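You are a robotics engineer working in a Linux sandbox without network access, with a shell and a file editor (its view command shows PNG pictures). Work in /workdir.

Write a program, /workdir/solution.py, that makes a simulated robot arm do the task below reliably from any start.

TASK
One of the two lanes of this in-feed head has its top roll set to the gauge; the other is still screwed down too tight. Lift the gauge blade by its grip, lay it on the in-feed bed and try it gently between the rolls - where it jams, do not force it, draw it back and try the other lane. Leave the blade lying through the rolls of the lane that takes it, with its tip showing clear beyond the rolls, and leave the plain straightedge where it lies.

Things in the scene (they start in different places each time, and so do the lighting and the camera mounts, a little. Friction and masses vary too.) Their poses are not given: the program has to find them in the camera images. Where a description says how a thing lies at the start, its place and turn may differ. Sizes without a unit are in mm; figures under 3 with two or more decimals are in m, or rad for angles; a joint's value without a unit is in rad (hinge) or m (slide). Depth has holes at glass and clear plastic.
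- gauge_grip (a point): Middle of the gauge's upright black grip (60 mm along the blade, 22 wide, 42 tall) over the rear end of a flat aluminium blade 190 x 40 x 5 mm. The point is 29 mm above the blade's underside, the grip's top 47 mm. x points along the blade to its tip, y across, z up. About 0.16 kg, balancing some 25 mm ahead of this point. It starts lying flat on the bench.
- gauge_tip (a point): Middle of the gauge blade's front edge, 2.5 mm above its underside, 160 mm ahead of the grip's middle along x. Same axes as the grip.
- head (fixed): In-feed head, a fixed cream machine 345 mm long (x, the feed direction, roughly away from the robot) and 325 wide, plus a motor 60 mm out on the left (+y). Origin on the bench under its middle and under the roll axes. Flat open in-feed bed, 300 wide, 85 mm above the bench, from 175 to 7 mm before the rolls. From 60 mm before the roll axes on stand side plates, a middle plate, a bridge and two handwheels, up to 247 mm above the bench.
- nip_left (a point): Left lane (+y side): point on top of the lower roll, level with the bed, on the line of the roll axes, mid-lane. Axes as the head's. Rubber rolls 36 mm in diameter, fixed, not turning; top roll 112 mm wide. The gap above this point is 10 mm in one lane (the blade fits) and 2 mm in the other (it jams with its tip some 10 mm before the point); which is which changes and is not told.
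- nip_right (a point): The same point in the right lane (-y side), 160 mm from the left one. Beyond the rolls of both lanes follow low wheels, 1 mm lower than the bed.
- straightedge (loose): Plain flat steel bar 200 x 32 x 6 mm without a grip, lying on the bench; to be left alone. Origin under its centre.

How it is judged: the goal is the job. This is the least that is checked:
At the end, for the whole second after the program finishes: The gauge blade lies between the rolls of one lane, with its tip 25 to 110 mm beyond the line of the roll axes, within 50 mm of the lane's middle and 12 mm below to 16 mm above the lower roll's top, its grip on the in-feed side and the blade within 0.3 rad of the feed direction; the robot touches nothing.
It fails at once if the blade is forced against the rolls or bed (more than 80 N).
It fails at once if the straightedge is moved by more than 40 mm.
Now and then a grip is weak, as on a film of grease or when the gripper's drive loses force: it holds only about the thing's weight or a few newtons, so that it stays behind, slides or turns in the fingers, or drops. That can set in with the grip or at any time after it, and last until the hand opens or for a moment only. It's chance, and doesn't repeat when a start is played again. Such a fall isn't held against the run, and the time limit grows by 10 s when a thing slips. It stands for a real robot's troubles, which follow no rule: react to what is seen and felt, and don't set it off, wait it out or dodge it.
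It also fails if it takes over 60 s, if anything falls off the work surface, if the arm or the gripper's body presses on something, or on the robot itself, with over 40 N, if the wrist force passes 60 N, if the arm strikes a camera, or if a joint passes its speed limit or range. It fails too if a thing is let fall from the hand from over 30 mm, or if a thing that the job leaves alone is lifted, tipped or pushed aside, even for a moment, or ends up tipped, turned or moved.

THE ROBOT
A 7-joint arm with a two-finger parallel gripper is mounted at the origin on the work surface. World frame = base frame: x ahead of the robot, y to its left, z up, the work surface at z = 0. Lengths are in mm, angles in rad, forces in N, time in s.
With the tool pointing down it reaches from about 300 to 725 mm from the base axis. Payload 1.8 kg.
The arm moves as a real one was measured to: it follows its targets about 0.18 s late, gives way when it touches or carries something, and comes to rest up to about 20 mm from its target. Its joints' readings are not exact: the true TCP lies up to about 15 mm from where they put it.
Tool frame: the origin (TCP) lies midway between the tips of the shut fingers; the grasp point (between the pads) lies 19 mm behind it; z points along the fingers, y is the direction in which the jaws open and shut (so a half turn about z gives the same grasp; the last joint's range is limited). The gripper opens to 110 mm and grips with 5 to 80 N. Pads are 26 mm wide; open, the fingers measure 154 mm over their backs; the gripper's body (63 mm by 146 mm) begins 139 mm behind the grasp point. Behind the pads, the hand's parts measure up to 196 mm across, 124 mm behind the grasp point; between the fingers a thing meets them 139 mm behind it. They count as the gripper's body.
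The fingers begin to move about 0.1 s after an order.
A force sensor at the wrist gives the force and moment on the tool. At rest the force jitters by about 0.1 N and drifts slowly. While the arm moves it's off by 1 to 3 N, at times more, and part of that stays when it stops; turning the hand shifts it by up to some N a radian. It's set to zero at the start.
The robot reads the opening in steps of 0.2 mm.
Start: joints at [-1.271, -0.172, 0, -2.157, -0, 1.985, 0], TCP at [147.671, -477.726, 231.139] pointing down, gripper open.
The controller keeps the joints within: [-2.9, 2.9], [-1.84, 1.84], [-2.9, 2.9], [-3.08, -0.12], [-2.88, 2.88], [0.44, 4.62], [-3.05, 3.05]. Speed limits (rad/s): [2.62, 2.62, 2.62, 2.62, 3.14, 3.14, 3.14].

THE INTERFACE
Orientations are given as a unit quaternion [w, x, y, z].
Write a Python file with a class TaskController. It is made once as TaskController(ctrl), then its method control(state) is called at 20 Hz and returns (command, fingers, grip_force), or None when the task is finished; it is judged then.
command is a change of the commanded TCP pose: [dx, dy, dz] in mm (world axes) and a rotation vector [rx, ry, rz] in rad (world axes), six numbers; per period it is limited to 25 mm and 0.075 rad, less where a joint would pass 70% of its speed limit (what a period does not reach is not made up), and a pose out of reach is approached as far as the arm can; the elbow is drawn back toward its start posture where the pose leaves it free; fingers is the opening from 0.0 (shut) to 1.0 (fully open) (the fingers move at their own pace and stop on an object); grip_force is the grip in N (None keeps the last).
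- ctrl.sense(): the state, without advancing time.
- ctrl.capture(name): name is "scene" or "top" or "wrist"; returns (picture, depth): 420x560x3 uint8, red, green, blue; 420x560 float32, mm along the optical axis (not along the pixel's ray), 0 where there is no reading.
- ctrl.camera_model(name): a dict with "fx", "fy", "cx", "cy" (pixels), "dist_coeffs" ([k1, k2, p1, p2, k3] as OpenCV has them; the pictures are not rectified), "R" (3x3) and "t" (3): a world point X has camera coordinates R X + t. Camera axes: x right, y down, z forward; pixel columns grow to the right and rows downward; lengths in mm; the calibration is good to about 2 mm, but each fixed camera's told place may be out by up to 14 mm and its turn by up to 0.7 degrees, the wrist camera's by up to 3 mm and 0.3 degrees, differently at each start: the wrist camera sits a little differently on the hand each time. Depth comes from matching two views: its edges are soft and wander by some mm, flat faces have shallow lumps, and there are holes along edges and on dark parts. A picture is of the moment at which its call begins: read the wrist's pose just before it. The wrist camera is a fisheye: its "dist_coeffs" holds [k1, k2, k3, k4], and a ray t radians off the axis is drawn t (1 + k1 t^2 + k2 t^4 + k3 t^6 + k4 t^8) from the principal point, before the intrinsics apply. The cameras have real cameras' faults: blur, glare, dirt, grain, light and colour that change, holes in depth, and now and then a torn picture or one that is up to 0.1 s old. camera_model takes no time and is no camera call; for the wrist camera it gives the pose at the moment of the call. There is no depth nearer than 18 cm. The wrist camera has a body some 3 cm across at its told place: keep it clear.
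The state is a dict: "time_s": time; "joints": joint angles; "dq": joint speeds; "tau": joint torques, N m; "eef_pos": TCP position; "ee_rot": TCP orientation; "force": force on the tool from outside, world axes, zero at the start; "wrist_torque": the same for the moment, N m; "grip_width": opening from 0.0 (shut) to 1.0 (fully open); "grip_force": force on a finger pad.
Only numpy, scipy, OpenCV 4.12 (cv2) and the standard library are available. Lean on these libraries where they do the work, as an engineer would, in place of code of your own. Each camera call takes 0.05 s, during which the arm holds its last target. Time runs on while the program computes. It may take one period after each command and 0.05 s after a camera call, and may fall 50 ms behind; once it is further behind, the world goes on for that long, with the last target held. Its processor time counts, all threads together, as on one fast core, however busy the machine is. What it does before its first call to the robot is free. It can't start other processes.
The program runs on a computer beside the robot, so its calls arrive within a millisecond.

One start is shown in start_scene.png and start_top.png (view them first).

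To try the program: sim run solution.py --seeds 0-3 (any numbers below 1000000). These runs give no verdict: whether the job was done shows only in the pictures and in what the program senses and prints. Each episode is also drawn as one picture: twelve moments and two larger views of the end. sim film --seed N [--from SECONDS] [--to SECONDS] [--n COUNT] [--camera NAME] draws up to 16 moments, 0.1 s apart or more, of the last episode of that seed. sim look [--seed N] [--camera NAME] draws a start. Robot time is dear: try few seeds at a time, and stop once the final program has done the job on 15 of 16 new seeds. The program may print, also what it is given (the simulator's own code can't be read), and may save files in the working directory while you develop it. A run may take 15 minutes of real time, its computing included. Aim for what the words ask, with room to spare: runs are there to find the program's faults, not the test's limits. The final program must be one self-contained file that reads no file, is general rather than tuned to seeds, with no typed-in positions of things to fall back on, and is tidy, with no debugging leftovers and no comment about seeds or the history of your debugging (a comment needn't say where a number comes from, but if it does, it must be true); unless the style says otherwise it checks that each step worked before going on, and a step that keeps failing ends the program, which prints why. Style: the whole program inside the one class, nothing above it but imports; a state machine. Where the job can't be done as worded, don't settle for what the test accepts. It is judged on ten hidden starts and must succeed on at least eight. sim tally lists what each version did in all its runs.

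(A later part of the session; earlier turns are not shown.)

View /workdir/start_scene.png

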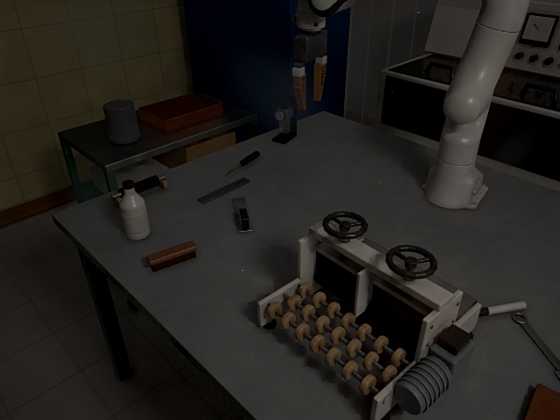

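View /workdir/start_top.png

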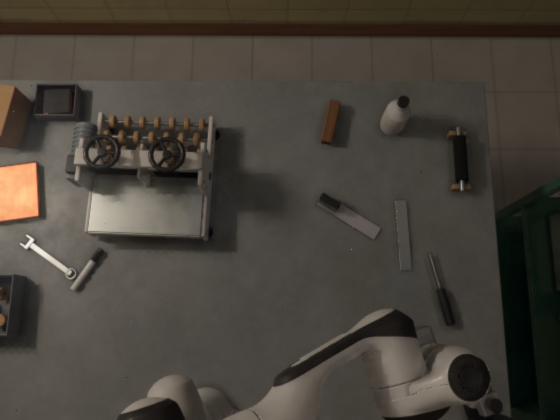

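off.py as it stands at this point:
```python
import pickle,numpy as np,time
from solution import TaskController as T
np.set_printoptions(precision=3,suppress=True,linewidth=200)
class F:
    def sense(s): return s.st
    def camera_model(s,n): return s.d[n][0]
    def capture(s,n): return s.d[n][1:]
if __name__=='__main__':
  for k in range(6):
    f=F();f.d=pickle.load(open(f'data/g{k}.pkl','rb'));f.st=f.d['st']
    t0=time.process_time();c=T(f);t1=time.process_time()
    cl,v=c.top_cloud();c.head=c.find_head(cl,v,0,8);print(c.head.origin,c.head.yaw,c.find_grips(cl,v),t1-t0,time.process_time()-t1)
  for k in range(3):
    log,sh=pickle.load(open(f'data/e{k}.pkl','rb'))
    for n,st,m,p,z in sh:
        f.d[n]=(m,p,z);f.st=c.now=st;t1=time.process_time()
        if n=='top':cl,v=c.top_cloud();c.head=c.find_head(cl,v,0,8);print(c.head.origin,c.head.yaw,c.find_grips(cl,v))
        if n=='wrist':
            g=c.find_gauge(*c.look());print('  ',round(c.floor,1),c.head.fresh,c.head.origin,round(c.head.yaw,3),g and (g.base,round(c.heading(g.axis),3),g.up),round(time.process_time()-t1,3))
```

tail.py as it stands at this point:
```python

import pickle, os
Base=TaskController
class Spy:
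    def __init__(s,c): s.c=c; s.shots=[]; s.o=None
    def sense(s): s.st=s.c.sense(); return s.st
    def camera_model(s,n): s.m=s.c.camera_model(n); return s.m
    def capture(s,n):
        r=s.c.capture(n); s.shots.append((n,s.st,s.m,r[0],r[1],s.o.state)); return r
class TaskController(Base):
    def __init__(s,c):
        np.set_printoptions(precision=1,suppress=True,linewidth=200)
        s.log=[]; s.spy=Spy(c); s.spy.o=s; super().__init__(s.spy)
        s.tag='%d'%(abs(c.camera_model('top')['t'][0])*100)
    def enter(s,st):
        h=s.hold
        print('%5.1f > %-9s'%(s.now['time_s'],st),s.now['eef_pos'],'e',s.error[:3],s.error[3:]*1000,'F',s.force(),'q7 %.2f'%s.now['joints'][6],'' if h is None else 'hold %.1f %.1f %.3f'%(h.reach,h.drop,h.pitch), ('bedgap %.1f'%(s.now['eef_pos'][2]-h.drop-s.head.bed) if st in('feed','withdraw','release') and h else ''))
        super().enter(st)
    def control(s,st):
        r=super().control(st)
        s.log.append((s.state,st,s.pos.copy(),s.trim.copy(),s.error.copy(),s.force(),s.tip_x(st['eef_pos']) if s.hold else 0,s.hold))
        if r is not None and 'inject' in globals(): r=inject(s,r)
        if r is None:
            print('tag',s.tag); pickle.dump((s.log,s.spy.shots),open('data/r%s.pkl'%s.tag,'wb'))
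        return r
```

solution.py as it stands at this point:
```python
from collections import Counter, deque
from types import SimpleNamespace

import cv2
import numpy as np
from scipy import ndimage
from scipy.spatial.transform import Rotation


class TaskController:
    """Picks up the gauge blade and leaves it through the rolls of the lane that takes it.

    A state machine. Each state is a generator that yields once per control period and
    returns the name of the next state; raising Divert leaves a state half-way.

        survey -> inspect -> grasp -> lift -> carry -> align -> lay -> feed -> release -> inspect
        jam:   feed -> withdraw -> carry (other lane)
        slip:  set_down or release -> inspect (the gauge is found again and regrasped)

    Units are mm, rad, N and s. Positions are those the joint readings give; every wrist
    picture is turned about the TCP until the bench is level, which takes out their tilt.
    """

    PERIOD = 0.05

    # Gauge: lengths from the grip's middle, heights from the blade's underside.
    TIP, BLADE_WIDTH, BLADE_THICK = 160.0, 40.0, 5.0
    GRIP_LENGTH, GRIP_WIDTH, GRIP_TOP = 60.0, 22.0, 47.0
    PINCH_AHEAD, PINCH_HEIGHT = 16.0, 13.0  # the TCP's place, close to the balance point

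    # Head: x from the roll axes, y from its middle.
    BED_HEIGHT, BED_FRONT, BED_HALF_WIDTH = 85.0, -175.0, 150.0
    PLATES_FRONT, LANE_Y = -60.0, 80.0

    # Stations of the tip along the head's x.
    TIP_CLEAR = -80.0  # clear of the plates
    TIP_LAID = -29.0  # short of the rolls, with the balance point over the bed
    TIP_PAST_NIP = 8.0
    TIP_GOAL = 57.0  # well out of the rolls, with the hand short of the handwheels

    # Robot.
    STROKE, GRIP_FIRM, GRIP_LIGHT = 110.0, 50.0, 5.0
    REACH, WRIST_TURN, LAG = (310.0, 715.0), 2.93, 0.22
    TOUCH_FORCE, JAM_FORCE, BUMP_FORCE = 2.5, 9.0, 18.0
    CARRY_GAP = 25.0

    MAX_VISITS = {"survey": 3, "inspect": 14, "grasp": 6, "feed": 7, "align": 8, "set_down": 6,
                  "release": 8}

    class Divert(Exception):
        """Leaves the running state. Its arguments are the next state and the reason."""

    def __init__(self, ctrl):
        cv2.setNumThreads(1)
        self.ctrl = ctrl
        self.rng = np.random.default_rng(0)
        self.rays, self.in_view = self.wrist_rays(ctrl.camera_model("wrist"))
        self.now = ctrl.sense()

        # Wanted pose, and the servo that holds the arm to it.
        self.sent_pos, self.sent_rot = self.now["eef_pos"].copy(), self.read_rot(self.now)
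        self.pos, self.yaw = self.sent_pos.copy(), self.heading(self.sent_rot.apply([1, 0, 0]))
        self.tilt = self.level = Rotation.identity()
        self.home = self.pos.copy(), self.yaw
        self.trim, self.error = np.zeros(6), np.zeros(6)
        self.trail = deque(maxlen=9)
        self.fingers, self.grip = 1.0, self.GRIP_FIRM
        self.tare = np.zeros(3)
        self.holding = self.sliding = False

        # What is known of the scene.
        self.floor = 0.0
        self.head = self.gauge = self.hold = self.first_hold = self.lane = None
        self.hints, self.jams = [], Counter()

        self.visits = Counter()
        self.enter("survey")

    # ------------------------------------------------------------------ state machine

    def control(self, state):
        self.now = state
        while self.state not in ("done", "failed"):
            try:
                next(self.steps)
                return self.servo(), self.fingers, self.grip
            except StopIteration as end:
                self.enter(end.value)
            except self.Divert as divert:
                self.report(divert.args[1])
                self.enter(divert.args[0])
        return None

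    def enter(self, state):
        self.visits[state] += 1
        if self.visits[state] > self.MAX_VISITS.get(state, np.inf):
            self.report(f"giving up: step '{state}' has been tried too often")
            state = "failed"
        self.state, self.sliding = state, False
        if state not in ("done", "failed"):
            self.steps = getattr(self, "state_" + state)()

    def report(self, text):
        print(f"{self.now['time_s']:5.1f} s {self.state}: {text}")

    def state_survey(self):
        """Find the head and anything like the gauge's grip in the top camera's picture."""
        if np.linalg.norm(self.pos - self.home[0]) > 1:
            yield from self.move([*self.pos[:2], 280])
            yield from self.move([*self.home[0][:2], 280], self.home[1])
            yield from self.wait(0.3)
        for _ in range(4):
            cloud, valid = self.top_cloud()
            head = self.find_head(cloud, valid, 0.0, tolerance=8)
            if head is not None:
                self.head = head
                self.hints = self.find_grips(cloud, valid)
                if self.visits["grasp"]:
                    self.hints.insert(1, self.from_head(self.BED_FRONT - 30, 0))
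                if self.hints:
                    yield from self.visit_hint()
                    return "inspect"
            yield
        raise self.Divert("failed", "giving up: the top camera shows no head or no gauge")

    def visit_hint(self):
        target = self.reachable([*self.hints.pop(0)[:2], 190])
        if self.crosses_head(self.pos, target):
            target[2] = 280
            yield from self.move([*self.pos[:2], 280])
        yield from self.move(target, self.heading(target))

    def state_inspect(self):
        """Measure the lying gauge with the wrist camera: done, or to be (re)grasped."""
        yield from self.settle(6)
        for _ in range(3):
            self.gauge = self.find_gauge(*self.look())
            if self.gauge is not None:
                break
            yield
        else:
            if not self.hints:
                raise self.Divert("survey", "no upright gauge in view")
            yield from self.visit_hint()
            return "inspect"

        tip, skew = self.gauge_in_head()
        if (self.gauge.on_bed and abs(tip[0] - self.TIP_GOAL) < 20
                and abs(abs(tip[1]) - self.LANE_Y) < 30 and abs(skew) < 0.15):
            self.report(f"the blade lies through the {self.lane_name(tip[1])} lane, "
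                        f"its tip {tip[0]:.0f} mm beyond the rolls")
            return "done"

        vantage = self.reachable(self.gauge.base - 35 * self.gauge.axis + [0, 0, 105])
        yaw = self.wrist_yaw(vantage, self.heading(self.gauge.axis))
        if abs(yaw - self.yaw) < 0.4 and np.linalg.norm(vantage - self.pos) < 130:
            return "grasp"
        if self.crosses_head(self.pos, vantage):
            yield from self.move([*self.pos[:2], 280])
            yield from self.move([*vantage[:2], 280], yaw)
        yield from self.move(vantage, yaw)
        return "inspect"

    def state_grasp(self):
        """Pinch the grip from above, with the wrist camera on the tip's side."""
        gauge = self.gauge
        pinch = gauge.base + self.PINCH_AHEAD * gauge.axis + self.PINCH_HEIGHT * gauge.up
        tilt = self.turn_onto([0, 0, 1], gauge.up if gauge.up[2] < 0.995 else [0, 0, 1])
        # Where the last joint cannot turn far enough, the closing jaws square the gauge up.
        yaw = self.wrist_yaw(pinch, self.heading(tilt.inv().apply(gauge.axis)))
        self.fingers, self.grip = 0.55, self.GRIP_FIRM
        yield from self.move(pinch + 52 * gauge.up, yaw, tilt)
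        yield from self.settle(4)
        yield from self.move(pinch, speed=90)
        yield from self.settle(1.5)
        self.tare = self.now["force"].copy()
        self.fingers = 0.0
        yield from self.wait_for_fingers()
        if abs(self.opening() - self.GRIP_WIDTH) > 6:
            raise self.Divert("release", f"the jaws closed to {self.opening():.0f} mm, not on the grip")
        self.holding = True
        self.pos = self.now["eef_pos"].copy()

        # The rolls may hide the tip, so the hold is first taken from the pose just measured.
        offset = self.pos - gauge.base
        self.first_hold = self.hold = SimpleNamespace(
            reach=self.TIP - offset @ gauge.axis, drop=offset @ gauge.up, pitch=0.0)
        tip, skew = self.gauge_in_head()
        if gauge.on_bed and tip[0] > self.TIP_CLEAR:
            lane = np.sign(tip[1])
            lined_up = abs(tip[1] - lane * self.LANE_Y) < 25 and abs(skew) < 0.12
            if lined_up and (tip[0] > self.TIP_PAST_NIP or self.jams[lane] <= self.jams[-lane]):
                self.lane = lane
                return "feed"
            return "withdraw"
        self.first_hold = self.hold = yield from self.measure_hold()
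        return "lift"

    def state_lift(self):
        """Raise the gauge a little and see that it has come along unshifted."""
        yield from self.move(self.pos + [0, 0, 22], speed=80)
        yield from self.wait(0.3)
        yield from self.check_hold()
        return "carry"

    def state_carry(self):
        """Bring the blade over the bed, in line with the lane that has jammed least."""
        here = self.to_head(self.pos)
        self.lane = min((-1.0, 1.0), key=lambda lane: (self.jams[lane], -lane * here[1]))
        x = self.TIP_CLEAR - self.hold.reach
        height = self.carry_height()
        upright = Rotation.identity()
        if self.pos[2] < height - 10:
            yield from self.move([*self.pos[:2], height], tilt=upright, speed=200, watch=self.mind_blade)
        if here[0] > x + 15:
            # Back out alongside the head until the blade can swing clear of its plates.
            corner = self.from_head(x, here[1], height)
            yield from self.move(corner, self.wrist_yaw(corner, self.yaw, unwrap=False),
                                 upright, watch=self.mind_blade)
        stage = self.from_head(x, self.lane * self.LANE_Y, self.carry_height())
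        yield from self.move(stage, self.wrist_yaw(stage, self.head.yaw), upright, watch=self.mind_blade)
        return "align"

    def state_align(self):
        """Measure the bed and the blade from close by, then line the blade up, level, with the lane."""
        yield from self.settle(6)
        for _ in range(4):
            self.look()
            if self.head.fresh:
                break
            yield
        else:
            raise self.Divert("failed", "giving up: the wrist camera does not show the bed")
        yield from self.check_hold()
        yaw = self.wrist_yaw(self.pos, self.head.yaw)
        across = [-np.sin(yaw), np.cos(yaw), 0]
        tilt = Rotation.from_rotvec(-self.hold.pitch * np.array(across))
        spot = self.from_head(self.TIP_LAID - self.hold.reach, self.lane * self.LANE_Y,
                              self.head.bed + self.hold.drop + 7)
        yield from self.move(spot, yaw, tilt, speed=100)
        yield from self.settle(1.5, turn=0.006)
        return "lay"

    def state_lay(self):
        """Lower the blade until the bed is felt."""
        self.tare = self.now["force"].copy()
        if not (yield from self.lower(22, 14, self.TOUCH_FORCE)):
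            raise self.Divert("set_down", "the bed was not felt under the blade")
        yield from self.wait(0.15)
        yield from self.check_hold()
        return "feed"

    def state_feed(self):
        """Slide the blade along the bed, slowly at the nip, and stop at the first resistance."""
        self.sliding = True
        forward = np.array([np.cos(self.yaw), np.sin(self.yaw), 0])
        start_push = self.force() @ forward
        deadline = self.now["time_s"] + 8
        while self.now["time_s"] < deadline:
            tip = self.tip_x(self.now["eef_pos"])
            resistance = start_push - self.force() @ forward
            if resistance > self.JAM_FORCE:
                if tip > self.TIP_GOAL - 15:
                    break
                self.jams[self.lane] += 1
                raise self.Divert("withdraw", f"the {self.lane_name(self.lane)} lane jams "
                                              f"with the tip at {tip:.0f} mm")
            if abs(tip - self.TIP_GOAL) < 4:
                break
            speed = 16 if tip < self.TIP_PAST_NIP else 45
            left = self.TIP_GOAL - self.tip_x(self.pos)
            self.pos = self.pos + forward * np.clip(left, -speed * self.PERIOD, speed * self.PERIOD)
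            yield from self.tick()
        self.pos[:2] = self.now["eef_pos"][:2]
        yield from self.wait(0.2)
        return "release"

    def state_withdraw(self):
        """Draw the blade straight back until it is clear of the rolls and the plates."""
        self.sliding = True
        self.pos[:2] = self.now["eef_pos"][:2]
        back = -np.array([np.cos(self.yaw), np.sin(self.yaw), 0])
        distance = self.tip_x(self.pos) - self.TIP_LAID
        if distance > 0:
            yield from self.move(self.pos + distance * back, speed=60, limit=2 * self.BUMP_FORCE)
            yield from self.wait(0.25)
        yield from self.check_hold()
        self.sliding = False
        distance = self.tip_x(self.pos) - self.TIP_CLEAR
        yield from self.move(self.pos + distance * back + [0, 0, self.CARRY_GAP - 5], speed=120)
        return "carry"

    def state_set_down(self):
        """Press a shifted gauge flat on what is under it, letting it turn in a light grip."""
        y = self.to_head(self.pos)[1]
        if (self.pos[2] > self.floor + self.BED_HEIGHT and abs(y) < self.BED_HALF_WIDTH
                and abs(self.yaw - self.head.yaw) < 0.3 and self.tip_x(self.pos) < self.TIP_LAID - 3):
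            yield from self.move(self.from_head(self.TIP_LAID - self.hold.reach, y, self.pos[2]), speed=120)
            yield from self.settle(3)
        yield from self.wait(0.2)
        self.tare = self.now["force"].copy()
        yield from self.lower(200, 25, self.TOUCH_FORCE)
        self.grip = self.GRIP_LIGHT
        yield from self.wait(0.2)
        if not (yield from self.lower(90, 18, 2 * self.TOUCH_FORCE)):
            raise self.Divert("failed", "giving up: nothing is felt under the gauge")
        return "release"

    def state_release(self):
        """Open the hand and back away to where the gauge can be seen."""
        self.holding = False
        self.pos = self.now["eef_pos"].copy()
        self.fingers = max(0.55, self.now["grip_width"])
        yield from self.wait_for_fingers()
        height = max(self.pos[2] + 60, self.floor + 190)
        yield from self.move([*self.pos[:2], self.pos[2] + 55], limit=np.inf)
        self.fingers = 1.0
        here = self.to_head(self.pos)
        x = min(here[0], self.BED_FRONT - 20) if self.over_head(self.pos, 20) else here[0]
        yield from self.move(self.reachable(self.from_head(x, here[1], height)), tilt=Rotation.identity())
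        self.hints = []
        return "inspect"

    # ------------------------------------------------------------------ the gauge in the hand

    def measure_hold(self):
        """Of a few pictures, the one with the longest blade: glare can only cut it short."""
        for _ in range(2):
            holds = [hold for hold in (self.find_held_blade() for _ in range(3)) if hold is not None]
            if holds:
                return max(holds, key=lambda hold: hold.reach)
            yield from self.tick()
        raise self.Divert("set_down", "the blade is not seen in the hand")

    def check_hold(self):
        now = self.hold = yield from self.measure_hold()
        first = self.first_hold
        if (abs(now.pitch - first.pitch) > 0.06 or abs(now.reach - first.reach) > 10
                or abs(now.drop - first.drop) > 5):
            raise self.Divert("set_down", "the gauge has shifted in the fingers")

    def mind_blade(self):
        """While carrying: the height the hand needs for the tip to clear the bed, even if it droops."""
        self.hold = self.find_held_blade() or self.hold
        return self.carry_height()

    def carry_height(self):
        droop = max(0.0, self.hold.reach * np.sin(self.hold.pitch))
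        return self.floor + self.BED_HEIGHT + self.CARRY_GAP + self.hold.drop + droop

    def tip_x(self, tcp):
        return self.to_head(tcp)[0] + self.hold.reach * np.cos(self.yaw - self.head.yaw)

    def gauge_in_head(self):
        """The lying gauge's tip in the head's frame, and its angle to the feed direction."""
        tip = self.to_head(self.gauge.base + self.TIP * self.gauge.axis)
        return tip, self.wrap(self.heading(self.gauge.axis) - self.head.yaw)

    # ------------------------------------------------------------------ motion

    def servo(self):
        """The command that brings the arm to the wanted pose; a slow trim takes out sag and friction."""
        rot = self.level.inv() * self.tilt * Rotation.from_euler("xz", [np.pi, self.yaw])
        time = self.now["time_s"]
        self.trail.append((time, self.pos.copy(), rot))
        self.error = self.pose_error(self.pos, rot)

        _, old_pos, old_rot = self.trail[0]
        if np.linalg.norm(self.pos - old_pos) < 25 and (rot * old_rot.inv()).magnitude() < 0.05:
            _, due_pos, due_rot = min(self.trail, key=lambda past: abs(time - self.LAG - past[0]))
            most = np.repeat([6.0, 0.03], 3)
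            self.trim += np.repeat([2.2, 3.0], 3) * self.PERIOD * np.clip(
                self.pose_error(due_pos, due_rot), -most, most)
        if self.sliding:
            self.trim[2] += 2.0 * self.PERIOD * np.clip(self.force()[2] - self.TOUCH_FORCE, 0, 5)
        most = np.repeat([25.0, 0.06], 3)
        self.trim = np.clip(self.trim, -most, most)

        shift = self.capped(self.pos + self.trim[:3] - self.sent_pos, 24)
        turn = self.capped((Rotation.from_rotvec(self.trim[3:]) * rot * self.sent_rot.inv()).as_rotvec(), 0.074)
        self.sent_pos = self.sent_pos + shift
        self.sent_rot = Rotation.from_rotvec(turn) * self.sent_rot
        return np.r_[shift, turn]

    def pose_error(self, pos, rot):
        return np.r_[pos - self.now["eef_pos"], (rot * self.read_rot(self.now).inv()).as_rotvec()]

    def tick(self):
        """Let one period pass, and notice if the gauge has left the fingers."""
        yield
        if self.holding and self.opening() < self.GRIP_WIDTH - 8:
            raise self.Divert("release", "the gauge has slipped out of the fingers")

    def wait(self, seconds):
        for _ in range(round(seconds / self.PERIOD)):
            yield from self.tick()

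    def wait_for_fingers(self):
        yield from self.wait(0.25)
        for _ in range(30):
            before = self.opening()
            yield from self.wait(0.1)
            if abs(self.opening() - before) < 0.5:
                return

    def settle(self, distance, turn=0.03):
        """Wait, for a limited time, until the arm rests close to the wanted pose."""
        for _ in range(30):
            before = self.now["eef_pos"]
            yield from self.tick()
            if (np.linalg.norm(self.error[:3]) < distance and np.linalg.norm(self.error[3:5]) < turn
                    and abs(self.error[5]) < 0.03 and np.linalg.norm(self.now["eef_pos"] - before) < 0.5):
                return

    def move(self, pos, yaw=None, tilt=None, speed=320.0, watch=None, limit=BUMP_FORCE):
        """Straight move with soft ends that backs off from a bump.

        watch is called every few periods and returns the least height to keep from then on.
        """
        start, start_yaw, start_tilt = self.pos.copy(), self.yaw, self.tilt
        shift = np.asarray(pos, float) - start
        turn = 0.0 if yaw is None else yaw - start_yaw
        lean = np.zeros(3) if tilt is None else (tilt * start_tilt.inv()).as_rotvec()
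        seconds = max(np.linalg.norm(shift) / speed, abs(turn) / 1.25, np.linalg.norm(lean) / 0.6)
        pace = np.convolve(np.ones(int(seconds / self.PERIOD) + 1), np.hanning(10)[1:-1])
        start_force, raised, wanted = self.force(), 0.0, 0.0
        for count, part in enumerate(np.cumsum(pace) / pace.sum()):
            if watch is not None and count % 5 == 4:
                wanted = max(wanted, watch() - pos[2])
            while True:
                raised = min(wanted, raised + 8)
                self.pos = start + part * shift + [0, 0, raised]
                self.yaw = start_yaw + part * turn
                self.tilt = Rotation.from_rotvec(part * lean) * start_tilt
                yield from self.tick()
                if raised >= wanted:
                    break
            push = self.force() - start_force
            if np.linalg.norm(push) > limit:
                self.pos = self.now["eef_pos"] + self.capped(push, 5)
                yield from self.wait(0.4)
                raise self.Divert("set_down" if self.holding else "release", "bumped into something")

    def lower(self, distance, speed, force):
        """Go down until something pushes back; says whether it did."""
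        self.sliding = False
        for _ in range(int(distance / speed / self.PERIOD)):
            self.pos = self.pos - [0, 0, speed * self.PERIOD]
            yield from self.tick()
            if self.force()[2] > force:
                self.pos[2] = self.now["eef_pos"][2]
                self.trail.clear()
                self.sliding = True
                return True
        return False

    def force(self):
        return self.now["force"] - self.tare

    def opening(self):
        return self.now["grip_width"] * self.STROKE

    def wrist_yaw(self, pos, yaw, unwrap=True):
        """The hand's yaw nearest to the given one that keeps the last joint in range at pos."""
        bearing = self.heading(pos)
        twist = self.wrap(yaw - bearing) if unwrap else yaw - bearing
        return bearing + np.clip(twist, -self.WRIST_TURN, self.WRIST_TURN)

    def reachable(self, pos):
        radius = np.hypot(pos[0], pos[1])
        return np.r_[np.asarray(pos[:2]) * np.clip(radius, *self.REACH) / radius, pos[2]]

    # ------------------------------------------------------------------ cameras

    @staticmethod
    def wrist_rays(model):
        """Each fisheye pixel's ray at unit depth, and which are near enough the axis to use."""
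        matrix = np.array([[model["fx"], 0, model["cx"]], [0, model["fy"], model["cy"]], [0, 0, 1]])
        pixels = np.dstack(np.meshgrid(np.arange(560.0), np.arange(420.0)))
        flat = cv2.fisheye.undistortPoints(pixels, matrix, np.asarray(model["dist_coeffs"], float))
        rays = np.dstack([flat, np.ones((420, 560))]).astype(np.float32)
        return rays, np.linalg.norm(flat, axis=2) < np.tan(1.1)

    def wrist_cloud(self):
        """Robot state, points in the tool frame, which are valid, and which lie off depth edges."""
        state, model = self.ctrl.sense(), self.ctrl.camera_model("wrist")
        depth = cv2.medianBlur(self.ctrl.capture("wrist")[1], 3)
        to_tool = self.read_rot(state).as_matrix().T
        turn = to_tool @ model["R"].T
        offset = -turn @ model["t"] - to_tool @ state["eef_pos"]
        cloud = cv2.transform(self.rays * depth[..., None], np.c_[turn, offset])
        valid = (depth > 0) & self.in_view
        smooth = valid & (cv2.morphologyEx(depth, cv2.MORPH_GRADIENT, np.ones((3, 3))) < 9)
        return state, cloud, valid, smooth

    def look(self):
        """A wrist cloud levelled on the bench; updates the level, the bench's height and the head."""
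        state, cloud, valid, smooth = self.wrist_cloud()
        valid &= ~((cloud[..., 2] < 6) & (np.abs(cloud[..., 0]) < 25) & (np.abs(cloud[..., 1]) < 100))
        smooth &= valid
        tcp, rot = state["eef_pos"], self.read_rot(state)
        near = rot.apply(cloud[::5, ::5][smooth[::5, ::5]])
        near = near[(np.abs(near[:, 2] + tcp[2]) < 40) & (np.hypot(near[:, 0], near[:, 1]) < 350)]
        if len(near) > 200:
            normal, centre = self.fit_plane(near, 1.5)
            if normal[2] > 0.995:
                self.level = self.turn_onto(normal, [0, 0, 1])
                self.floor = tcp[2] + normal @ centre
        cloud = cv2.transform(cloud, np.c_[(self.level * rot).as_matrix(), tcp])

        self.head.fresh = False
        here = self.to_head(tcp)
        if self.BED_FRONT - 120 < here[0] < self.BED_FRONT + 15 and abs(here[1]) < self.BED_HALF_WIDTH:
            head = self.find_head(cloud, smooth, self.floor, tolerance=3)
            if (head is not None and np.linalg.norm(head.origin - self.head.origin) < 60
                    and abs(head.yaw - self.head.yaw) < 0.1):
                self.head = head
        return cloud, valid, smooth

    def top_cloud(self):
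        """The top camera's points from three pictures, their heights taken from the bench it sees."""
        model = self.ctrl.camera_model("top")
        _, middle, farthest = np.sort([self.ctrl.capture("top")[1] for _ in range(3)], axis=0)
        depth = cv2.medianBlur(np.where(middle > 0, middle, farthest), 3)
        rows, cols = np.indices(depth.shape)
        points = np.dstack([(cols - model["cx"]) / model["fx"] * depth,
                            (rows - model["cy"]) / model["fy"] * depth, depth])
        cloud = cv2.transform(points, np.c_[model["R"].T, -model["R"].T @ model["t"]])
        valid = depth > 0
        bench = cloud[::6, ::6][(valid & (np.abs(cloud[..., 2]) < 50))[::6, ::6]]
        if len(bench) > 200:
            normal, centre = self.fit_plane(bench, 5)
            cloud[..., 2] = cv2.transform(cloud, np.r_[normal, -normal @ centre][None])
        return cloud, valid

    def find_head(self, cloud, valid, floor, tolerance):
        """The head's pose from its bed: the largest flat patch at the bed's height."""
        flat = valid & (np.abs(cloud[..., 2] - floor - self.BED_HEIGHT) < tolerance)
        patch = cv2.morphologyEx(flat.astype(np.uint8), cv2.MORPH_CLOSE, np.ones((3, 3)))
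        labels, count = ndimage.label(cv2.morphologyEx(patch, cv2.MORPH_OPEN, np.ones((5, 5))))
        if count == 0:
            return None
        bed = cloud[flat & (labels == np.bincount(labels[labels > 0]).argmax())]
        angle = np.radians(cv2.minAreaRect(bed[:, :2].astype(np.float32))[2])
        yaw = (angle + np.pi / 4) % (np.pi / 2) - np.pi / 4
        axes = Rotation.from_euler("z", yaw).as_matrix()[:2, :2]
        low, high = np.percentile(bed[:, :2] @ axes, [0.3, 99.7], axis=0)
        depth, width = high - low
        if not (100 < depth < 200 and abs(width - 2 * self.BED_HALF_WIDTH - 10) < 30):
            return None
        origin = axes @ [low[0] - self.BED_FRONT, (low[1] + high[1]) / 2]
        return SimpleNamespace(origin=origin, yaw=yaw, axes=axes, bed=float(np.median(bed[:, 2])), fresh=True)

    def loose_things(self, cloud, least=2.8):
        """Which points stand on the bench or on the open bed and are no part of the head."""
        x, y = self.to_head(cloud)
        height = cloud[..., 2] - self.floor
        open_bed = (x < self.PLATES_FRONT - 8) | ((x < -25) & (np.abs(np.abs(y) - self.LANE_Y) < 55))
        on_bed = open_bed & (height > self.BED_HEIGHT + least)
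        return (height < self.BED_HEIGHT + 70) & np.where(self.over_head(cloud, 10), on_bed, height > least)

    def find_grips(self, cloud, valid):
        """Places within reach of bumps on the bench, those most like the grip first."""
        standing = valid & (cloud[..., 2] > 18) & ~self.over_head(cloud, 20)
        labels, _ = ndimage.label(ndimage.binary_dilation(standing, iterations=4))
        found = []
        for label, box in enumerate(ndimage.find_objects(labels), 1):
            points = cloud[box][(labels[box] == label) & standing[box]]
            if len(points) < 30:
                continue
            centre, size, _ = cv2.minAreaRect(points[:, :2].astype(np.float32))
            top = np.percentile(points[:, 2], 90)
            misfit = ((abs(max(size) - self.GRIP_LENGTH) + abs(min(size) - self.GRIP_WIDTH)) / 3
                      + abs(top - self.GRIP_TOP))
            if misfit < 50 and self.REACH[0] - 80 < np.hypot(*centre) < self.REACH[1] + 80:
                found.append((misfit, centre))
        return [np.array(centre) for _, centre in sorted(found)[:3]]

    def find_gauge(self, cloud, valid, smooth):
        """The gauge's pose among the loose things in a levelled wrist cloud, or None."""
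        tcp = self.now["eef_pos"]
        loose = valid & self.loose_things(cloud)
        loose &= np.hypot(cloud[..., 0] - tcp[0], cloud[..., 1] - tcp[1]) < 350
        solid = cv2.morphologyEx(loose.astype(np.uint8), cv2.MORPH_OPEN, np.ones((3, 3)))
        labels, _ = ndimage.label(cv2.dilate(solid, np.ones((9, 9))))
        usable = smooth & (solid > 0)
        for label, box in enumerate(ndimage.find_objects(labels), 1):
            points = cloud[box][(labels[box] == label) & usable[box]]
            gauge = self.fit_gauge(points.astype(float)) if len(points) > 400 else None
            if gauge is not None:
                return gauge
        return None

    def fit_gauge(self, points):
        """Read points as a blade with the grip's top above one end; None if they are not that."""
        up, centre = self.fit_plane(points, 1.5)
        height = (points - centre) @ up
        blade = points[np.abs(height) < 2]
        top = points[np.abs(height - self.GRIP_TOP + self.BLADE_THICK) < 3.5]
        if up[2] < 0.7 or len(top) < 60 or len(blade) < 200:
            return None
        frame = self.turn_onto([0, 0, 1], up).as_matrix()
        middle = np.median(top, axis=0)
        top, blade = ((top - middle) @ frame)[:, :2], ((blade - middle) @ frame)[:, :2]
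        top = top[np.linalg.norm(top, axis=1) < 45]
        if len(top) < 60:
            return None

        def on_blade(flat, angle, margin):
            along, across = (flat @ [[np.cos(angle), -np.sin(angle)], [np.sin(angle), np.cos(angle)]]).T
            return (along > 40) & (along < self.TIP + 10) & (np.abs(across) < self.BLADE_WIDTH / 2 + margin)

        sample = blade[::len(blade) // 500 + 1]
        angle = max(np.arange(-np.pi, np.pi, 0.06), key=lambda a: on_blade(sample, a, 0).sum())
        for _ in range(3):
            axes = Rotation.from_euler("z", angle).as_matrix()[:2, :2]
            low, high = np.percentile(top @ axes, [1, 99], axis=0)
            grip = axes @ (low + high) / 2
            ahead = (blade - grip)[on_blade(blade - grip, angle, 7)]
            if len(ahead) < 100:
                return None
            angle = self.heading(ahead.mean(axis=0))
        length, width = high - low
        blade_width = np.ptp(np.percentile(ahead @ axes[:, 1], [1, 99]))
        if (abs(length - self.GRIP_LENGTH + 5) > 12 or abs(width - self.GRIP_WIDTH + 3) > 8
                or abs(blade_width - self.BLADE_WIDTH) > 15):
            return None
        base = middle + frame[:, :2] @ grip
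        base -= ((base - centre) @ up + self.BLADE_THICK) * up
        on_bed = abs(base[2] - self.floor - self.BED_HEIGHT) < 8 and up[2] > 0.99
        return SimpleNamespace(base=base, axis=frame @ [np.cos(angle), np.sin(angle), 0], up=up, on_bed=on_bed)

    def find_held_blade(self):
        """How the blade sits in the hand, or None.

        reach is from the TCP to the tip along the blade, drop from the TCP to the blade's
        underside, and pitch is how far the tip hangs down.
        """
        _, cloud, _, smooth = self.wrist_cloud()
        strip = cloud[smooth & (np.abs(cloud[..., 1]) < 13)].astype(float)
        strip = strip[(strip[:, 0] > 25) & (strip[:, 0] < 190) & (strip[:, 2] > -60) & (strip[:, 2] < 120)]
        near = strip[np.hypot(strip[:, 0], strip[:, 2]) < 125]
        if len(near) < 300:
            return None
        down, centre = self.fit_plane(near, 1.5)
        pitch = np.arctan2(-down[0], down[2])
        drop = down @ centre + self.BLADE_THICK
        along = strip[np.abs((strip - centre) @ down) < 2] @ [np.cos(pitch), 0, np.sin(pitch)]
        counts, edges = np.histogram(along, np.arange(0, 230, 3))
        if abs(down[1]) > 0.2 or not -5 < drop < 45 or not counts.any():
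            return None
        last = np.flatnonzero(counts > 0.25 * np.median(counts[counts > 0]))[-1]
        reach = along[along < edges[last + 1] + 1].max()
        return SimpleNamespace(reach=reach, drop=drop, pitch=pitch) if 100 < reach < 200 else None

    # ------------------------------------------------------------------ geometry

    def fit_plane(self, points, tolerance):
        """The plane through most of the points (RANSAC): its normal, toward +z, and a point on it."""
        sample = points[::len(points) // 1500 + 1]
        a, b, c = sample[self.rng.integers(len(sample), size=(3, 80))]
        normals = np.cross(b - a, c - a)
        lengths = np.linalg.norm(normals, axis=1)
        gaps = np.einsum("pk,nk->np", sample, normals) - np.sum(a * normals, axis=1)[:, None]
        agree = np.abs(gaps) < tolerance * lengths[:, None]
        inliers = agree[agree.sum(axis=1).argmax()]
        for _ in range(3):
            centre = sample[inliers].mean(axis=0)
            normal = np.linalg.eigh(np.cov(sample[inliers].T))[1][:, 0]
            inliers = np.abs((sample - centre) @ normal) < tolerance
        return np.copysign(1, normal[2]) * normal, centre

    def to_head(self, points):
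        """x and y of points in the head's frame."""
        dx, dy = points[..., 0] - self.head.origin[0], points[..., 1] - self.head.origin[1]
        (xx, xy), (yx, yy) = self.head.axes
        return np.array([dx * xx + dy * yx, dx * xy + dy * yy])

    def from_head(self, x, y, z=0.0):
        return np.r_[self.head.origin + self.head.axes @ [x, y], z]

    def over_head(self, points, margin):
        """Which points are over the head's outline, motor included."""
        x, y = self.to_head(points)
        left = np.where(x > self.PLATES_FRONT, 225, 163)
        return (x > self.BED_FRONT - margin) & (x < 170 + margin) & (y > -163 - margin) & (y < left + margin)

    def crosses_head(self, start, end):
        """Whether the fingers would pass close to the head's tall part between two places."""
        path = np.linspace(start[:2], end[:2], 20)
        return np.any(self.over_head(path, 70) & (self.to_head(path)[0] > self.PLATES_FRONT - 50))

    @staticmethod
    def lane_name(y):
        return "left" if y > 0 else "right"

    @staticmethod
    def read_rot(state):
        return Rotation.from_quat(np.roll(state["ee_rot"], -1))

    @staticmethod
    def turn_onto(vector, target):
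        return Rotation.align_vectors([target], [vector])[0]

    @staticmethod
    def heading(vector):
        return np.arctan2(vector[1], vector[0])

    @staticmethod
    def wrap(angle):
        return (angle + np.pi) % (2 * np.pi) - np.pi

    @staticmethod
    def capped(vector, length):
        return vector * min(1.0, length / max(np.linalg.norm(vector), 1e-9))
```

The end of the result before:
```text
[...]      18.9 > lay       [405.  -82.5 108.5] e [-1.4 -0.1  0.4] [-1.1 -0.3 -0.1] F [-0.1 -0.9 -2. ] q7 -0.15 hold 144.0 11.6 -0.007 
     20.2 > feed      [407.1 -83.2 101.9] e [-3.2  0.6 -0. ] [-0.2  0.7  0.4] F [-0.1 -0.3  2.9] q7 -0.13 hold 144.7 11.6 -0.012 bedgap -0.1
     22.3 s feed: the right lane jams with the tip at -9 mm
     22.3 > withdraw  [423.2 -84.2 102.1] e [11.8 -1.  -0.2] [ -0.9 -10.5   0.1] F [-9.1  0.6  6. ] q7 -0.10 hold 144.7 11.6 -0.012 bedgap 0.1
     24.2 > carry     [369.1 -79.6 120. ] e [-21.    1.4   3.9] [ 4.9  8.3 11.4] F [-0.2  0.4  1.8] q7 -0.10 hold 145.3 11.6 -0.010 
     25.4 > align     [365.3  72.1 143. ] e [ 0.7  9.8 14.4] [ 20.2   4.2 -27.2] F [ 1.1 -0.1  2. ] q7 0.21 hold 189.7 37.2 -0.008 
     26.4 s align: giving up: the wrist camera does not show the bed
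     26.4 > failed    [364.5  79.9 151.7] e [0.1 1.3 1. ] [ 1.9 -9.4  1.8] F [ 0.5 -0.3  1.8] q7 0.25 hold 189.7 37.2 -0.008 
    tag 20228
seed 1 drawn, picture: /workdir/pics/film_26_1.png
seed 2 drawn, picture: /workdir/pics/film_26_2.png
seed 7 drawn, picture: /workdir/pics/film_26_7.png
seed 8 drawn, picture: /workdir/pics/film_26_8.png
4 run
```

```bash
cd /workdir; python3 - <<'E'
s=open('solution.py').read()
def rep(a,b):
    global s
    assert s.count(a)==1,(s.count(a),a)
    s=s.replace(a,b)
rep("""        bed = cloud[flat & (labels == np.bincount(labels[labels > 0]).argmax())]
""","""        # A blade across the bed cuts it in two, so sizeable patches next to the largest count too.
        areas = np.bincount(labels[flat], minlength=count + 1)[1:]
        parts = [cloud[flat & (labels == k + 1)] for k in np.argsort(-areas) if areas[k] > areas.max() / 12]
        bed = np.vstack([part for part in parts
                         if np.linalg.norm(part.mean(axis=0) - parts[0].mean(axis=0)) < 200])
""")
rep("""        if count == 0:
            return None""","""        if not labels[flat].any():
            return None""")
rep("""        yield from self.settle(6)
        for _ in range(4):
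            self.look()""","""        yield from self.settle(6)
        yield from self.check_hold()
        for _ in range(6):
            self.look()""")
rep("""                break
            yield
        else:
            raise self.Divert("failed", "giving up: the wrist camera does not show the bed")
        yield from self.check_hold()
""","""                break
            yield from self.tick()
        else:
            raise self.Divert("failed", "giving up: the wrist camera does not show the bed")
""")
open('solution.py','w').write(s)
E
python3 - <<'E'
s=open('/workdir/solution.py').read()
a="""        yield from self.check_hold()
        for _ in range(6):
            self.look()"""
s=s.replace(a,"""        for _ in range(6):
            self.look()""")
a="""does not show the bed")
"""
s=s.replace(a,a+"        yield from self.check_hold()\n")
open('/workdir/solution.py','w').write(s)
E
sed -i "s/r\[0\],r\[1\],s.o.state/None,r[1].astype('f2'),s.o.state/" tail.py; rm data/r*.pkl; python3 off.py | cut -c1-90 | grep -v False
cat > inj.py <<'E'

def inject(s,r):
    if not hasattr(s,'inj'):
        s.inj=dict(BY[s.tag]); s.t0=None; print('plan',s.inj)
    j=s.inj; t=s.now['time_s']
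    if s.t0 is None and s.state==j['state'] and s.visits[s.state]==j.get('n',1): s.t0=t
    if s.t0 is not None and not j.get('over') and t>s.t0+j['at']:
        if t>s.t0+j['at']+j['dur'] or s.fingers>0.3: j['over']=True
        else: return r[0],j.get('w',23)/110,j.get('f',5)
    return r
E
cat > plans.py <<'E'
BY={'20228':dict(state='withdraw',at=0.0,dur=9,w=22.2),'21172':dict(state='carry',at=0.5,dur=30,w=0,f=0.5)}
E
cat solution.py tail.py plans.py inj.py | sed "s/PINCH_AHEAD, PINCH_HEIGHT = 16.0/PINCH_AHEAD, PINCH_HEIGHT = -14.0/" > dev2.py
cat solution.py tail.py plans.py inj.py > dev.py; sim run dev.py --seeds 8 | cut -c1-175;  sim run dev2.py --seeds 0 | cut -c1-175
```

```text
[555.374 113.273] 0.16695741367589123 [array([ 458.104, -302.99 ]), array([ 240.829, -668.
[605.241  54.846] -0.10092781320155009 [array([ 611.729, -352.236]), array([349.883, 371.3
[668.229  66.49 ] -0.16895986114427863 [array([ 561.589, -233.46 ]), array([367.292, 318.2
[621.943 138.733] -0.04303335426431776 [array([ 443.785, -263.359]), array([407.229, 314.1
[670.58  181.531] -0.09318254180327301 [array([ 457.454, -496.63 ])] 0.01785842400000015 0
[703.242  50.494] -0.13687010158936896 [array([ 578.558, -221.441]), array([618.618, 251.4
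[558.52  116.789] 0.18543891940320045 [array([ 456.88 , -300.804]), array([ 240.83, -668.1
   6.6 True [566.028 120.118] 0.164 None 0.017
   6.1 True [566.328 122.211] 0.158 None 0.019
   5.6 True [564.613 123.543] 0.167 None 0.02
[605.916  56.943] -0.08223348761362992 [array([ 610.039, -353.887]), array([355.12 , 369.3
   2.0 True [600.841  45.979] -0.075 None 0.018
   2.2 True [601.127  49.586] -0.064 None 0.019
   2.2 True [599.815  48.332] -0.069 None 0.02
[621.967 144.38 ] -0.010563295305744624 [array([ 444.837, -262.229]), array([398.871, 318.
   3.7 True [634.365 118.987] -0.03 None 0.017
   3.7 True [635.201 121.248] -0.025 None 0.019
   3.7 True [633.382 121.901] -0.029 None 0.021
seed 8: ran (53.45 s)
  peaks (forces smoothed over 0.04 s; joint_speed as a share of its limit): {'wrist_N': 10.04, 'joint_speed': 0.45}
  printed:
      0.0 > survey    [ 147.3 -476.5  230.1] e [0. 0. 0.] [0. 0. 0.] F [0. 0. 0.] q7 0.00  
    plan {'state': 'withdraw', 'at': 0.0, 'dur': 9, 'w': 22.2}
      1.9 > inspect   [ 575.  -392.3  188.2] e [27.6 -6.6  0. ] [ 3.1 15.4 26.4] F [2.8 0.6 0.5] q7 0.06  
      5.3 > inspect   [ 582.6 -411.9  116. ] e [ 0.7 -1.7 -5.2] [-17.7 -19.4 111.1] F [ 0.1  0.7 -0.3] q7 -2.57  
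      5.5 > grasp     [ 582.8 -411.7  114.2] e [ 0.6 -1.8 -2.2] [-19.9 -21.5  21.2] F [ 0.6  1.  -0.1] q7 -2.64  
      9.7 > lift      [ 587.4 -394.7   19.1] e [-2.7  1.3  0.8] [ 3.1  6.2 -0.7] F [-0.2  0.2 -0.1] q7 -2.68 hold 144.9 11.8 -0.008 
     10.8 > carry     [ 592.5 -397.8   37.2] e [-5.2  3.2  4.6] [ 0.4  1.2 -0. ] F [ 0.2 -0.1 -2.1] q7 -2.69 hold 144.7 11.8 -0.008 
     15.8 > align     [356.6 -85.6 132.9] e [-3.8  8.2 -3.9] [ -13.9   -4.7 -110.7] F [ 0.9 -0.5 -2.3] q7 -0.43 hold 143.7 11.7 -0.007 
     18.9 > lay       [405.  -82.5 108.5] e [-1.4 -0.1  0.4] [-1.1 -0.3 -0.1] F [-0.1 -0.9 -2. ] q7 -0.15 hold 144.0 11.6 -0.007 
     20.2 > feed      [407.1 -83.2 101.9] e [-3.2  0.6 -0. ] [-0.2  0.7  0.4] F [-0.1 -0.3  2.9] q7 -0.13 hold 144.7 11.6 -0.012 bedgap -0.1
     22.3 s feed: the right lane jams with the tip at -9 mm
     22.3 > withdraw  [423.2 -84.2 102.1] e [11.8 -1.  -0.2] [ -0.9 -10.5   0.1] F [-9.1  0.6  6. ] q7 -0.10 hold 144.7 11.6 -0.012 bedgap 0.1
     24.2 > carry     [369.1 -79.6 120. ] e [-21.    1.4   3.9] [ 4.9  8.3 11.4] F [-0.2  0.4  1.8] q7 -0.10 hold 145.3 11.6 -0.010 
     25.4 > align     [365.3  72.1 143. ] e [ 0.7  9.8 14.4] [ 20.2   4.2 -27.2] F [ 1.1 -0.1  2. ] q7 0.21 hold 189.7 37.2 -0.008 
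     26.4 s align: the blade is not seen in the hand
     26.4 > set_down  [364.3  79.7 151.7] e [0.2 1.6 1.2] [ 5.5 -9.7  1.3] F [ 0.3 -0.2  1.7] q7 0.25 hold 189.7 37.2 -0.008 
     31.5 s set_down: the gauge has slipped out of the fingers
     31.5 > release   [375.3  80.1  70.2] e [-0.1  0.1 -5.1] [0.2 0.  0.1] F [ 0.5 -0.1 -0.4] q7 0.31 hold 189.7 37.2 -0.008 bedgap -57.3
     33.2 > inspect   [380.5  81.  171.8] e [-4.1 -0.7 34. ] [3.6 4.1 2.9] F [0.7 0.3 1.4] q7 0.31 hold 189.7 37.2 -0.008 
     34.8 > inspect   [377.4 -62.4 193.3] e [ -1.8 -22.9   1.6] [ -3.6 -11.6  16.5] F [-1.  -2.   0.5] q7 0.05 hold 189.7 37.2 -0.008 
     35.0 > grasp     [375.7 -74.4 193.5] e [ 1.2 -0.8  1.6] [ -9.6 -11.2  21.6] F [-0.  -0.7 -0.1] q7 0.02 hold 189.7 37.2 -0.008 
     39.1 > withdraw  [424.5 -83.8 103.2] e [-0.5 -0.1 -0.3] [-0.3  4.4  0.4] F [ 0.  -0.3  0.1] q7 -0.06 hold 143.5 13.4 0.000 bedgap -0.2
     41.0 > carry     [359.5 -77.7 118.4] e [-6.9  0.2  6.9] [ -6.5 -16.    1. ] F [-0.7  0.1 -1.6] q7 -0.08 hold 143.0 13.0 0.004 
     42.0 > align     [359.3  70.  127.6] e [10.3 16.   2.2] [  2.8  15.7 -35.1] F [-0.1  2.2 -1.3] q7 0.19 hold 141.9 12.9 0.004 
     44.8 > lay       [423.5  80.7 110. ] e [ 0.9 -0.9  0.2] [ 0.3 -4.9 -0.2] F [ 0.2 -0.2 -1.5] q7 0.28 hold 141.8 12.9 0.004 
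     45.8 > feed      [427.6  80.5 103.2] e [-3.6 -0.7 -0.1] [-0.7  1.2  0.3] F [-0.1 -0.2  1.4] q7 0.29 hold 143.7 12.9 0.002 bedgap 0.1
     49.5 > release   [510.4  73.3 103.7] e [-4.6  0.3 -0.5] [-0.   0.6 -1.4] F [-0.4  0.1  3.3] q7 0.26 hold 143.7 12.9 0.002 bedgap 0.5
     51.2 > inspect   [428.9  77.4 192.2] e [-39.1   5.8   8.4] [ 15.9 -24.5 -33.3] F [-0.7  1.1  1.7] q7 0.26 hold 143.7 12.9 0.002 
     52.1 s inspect: the blade lies through the left lane, its tip 59 mm beyond the rolls
     52.1 > done      [400.5  79.9 192.1] e [-0.4  3.5  3.3] [  2.6 -13.4   0.4] F [0.  0.1 1.5] q7 0.30 hold 143.7 12.9 0.002 
    tag 20228
seed 8 drawn, picture: /workdir/pics/film_27_8.png
1 run
seed 0: ran (49.25 s)
  peaks (forces smoothed over 0.04 s; joint_speed as a share of its limit): {'wrist_N': 4.52, 'joint_speed': 0.4}
  printed:
      0.0 > survey    [ 147.3 -476.5  230.1] e [0. 0. 0.] [0. 0. 0.] F [0. 0. 0.] q7 0.00  
    plan {'state': 'carry', 'at': 0.5, 'dur': 30, 'w': 0, 'f': 0.5}
      2.0 > inspect   [ 545.9 -228.5  188.8] e [27.2  4.  -0.5] [-0.4 13.9 30.5] F [2.2 1.1 0.1] q7 0.03  
      5.5 > inspect   [ 585.7 -247.8  112.9] e [11.2  2.5 -3.3] [  11.4  -45.3 -117.6] F [ 0.5 -0.6  0.7] q7 2.86  
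      6.8 > grasp     [ 598.8 -246.7  109.2] e [-2.7  1.6  1.3] [0.8 1.  6.5] F [ 0.2 -0.9  0.1] q7 2.93  
     10.8 > lift      [ 578.8 -241.3   19.3] e [-2.1  0.4  0.5] [2.9 4.7 4.5] F [ 0.3 -0.3 -0.6] q7 2.93 hold 175.7 12.4 -0.004 
     11.8 s lift: the gauge has shifted in the fingers
     11.8 > set_down  [ 585.  -241.9   37.6] e [-6.3  0.7  4.5] [-1.2  0.7 -0.3] F [-0.  -0.4 -1.1] q7 2.92 hold 174.5 14.3 0.096 
     14.1 > release   [ 575.7 -240.6   21.4] e [ 3.4 -0.8 -9.7] [ 1.4  4.5 -0.1] F [-1.4  0.5  5.4] q7 2.92 hold 174.5 14.3 0.096 bedgap -77.8
     15.8 > inspect   [ 585.5 -236.1  179.2] e [-9.8 -4.3 30.9] [-20.4   6.2  -3.4] F [0.5 0.2 3.2] q7 2.92 hold 174.5 14.3 0.096 
     16.6 > grasp     [ 579.7 -241.2  193.8] e [-4.2  0.3  3.1] [ -4.   -2.5 -13.1] F [-0.2  0.2  1.2] q7 2.92 hold 174.5 14.3 0.096 
     20.9 > lift      [ 576.1 -242.5   18.9] e [-2.4  1.1  0.8] [ 2.5  5.7 -0.9] F [-0.5  0.2  0.3] q7 2.92 hold 174.4 12.0 -0.003 
     22.1 > carry     [ 582.1 -244.    37.1] e [-6.1  1.6  4.7] [-2.2  0.7 -0.2] F [-0.4  0.1 -1.3] q7 2.92 hold 173.3 12.1 -0.001 
     23.0 s carry: the gauge has slipped out of the fingers
     23.0 > release   [ 577.1 -237.4  110.9] e [-0.9 -4.5 29.5] [-16.    2.9   1.7] F [-1.5  0.3  0.3] q7 2.92 hold 173.8 12.1 0.017 bedgap 13.9
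     24.6 > inspect   [ 579.3 -236.5  179.2] e [-2.2 -0.9 22.2] [  2.7   9.9 -14.1] F [-0.1 -0.   0. ] q7 2.93 hold 173.8 12.1 0.017 
     25.1 > grasp     [ 577.4 -236.   195.5] e [-0.8 -1.4  1.7] [ 0.3  2.9 -3.8] F [-0.5  0.1 -0.2] q7 2.94 hold 173.8 12.1 0.017 
     29.6 > lift      [ 580.1 -262.8   19. ] e [-2.6  0.7  0.8] [ 1.   6.6 -2.2] F [ 0. -0. -0.] q7 2.92 hold 175.0 12.2 -0.007 
     30.7 > carry     [ 586.5 -263.9   37.1] e [-6.4  1.2  4.7] [-3.6  1.5 -3. ] F [ 0.1  0.2 -1.4] q7 2.92 hold 174.4 12.3 -0.003 
     36.5 > align     [394.2  29.5 132.9] e [10.7  4.2 -3.3] [ -6.6  -6.  116.7] F [-0.3  1.  -1.5] q7 0.42 hold 173.6 12.0 -0.000 
     40.5 > lay       [457.7  20.2 107.9] e [-1.1  0.1  1.5] [ 0.2 -1.1 -1.4] F [-0.5  0.7 -1.4] q7 0.24 hold 174.4 12.1 -0.001 
     41.6 > feed      [457.2  20.4 102.3] e [-0.3  0.  -0. ] [ 0.9 -6.6  1.4] F [-0.6  0.1  3.2] q7 0.24 hold 175.0 11.9 -0.008 bedgap 0.1
     45.5 > release   [543.    5.6 103. ] e [-4.9  0.8 -0.8] [ 0.9 -0.2  0.4] F [-0.5 -0.1  3.8] q7 0.19 hold 175.0 11.9 -0.008 bedgap 0.9
     47.2 > inspect   [495.4  16.4 185.8] e [-39.2   3.9  15.6] [ -5.1 -20.5 -15.4] F [-0.5 -0.   1. ] q7 0.19 hold 175.0 11.9 -0.008 
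     47.9 s inspect: the blade lies through the right lane, its tip 58 mm beyond the rolls
     47.9 > done      [464.6  19.1 191.6] e [0.4 0.1 3.4] [ -5.2 -20.5  -9.1] F [0.4 0.2 1.2] q7 0.21 hold 175.0 11.9 -0.008 
    tag 21172
seed 0 drawn, picture: /workdir/pics/film_28_0.png
1 run
```

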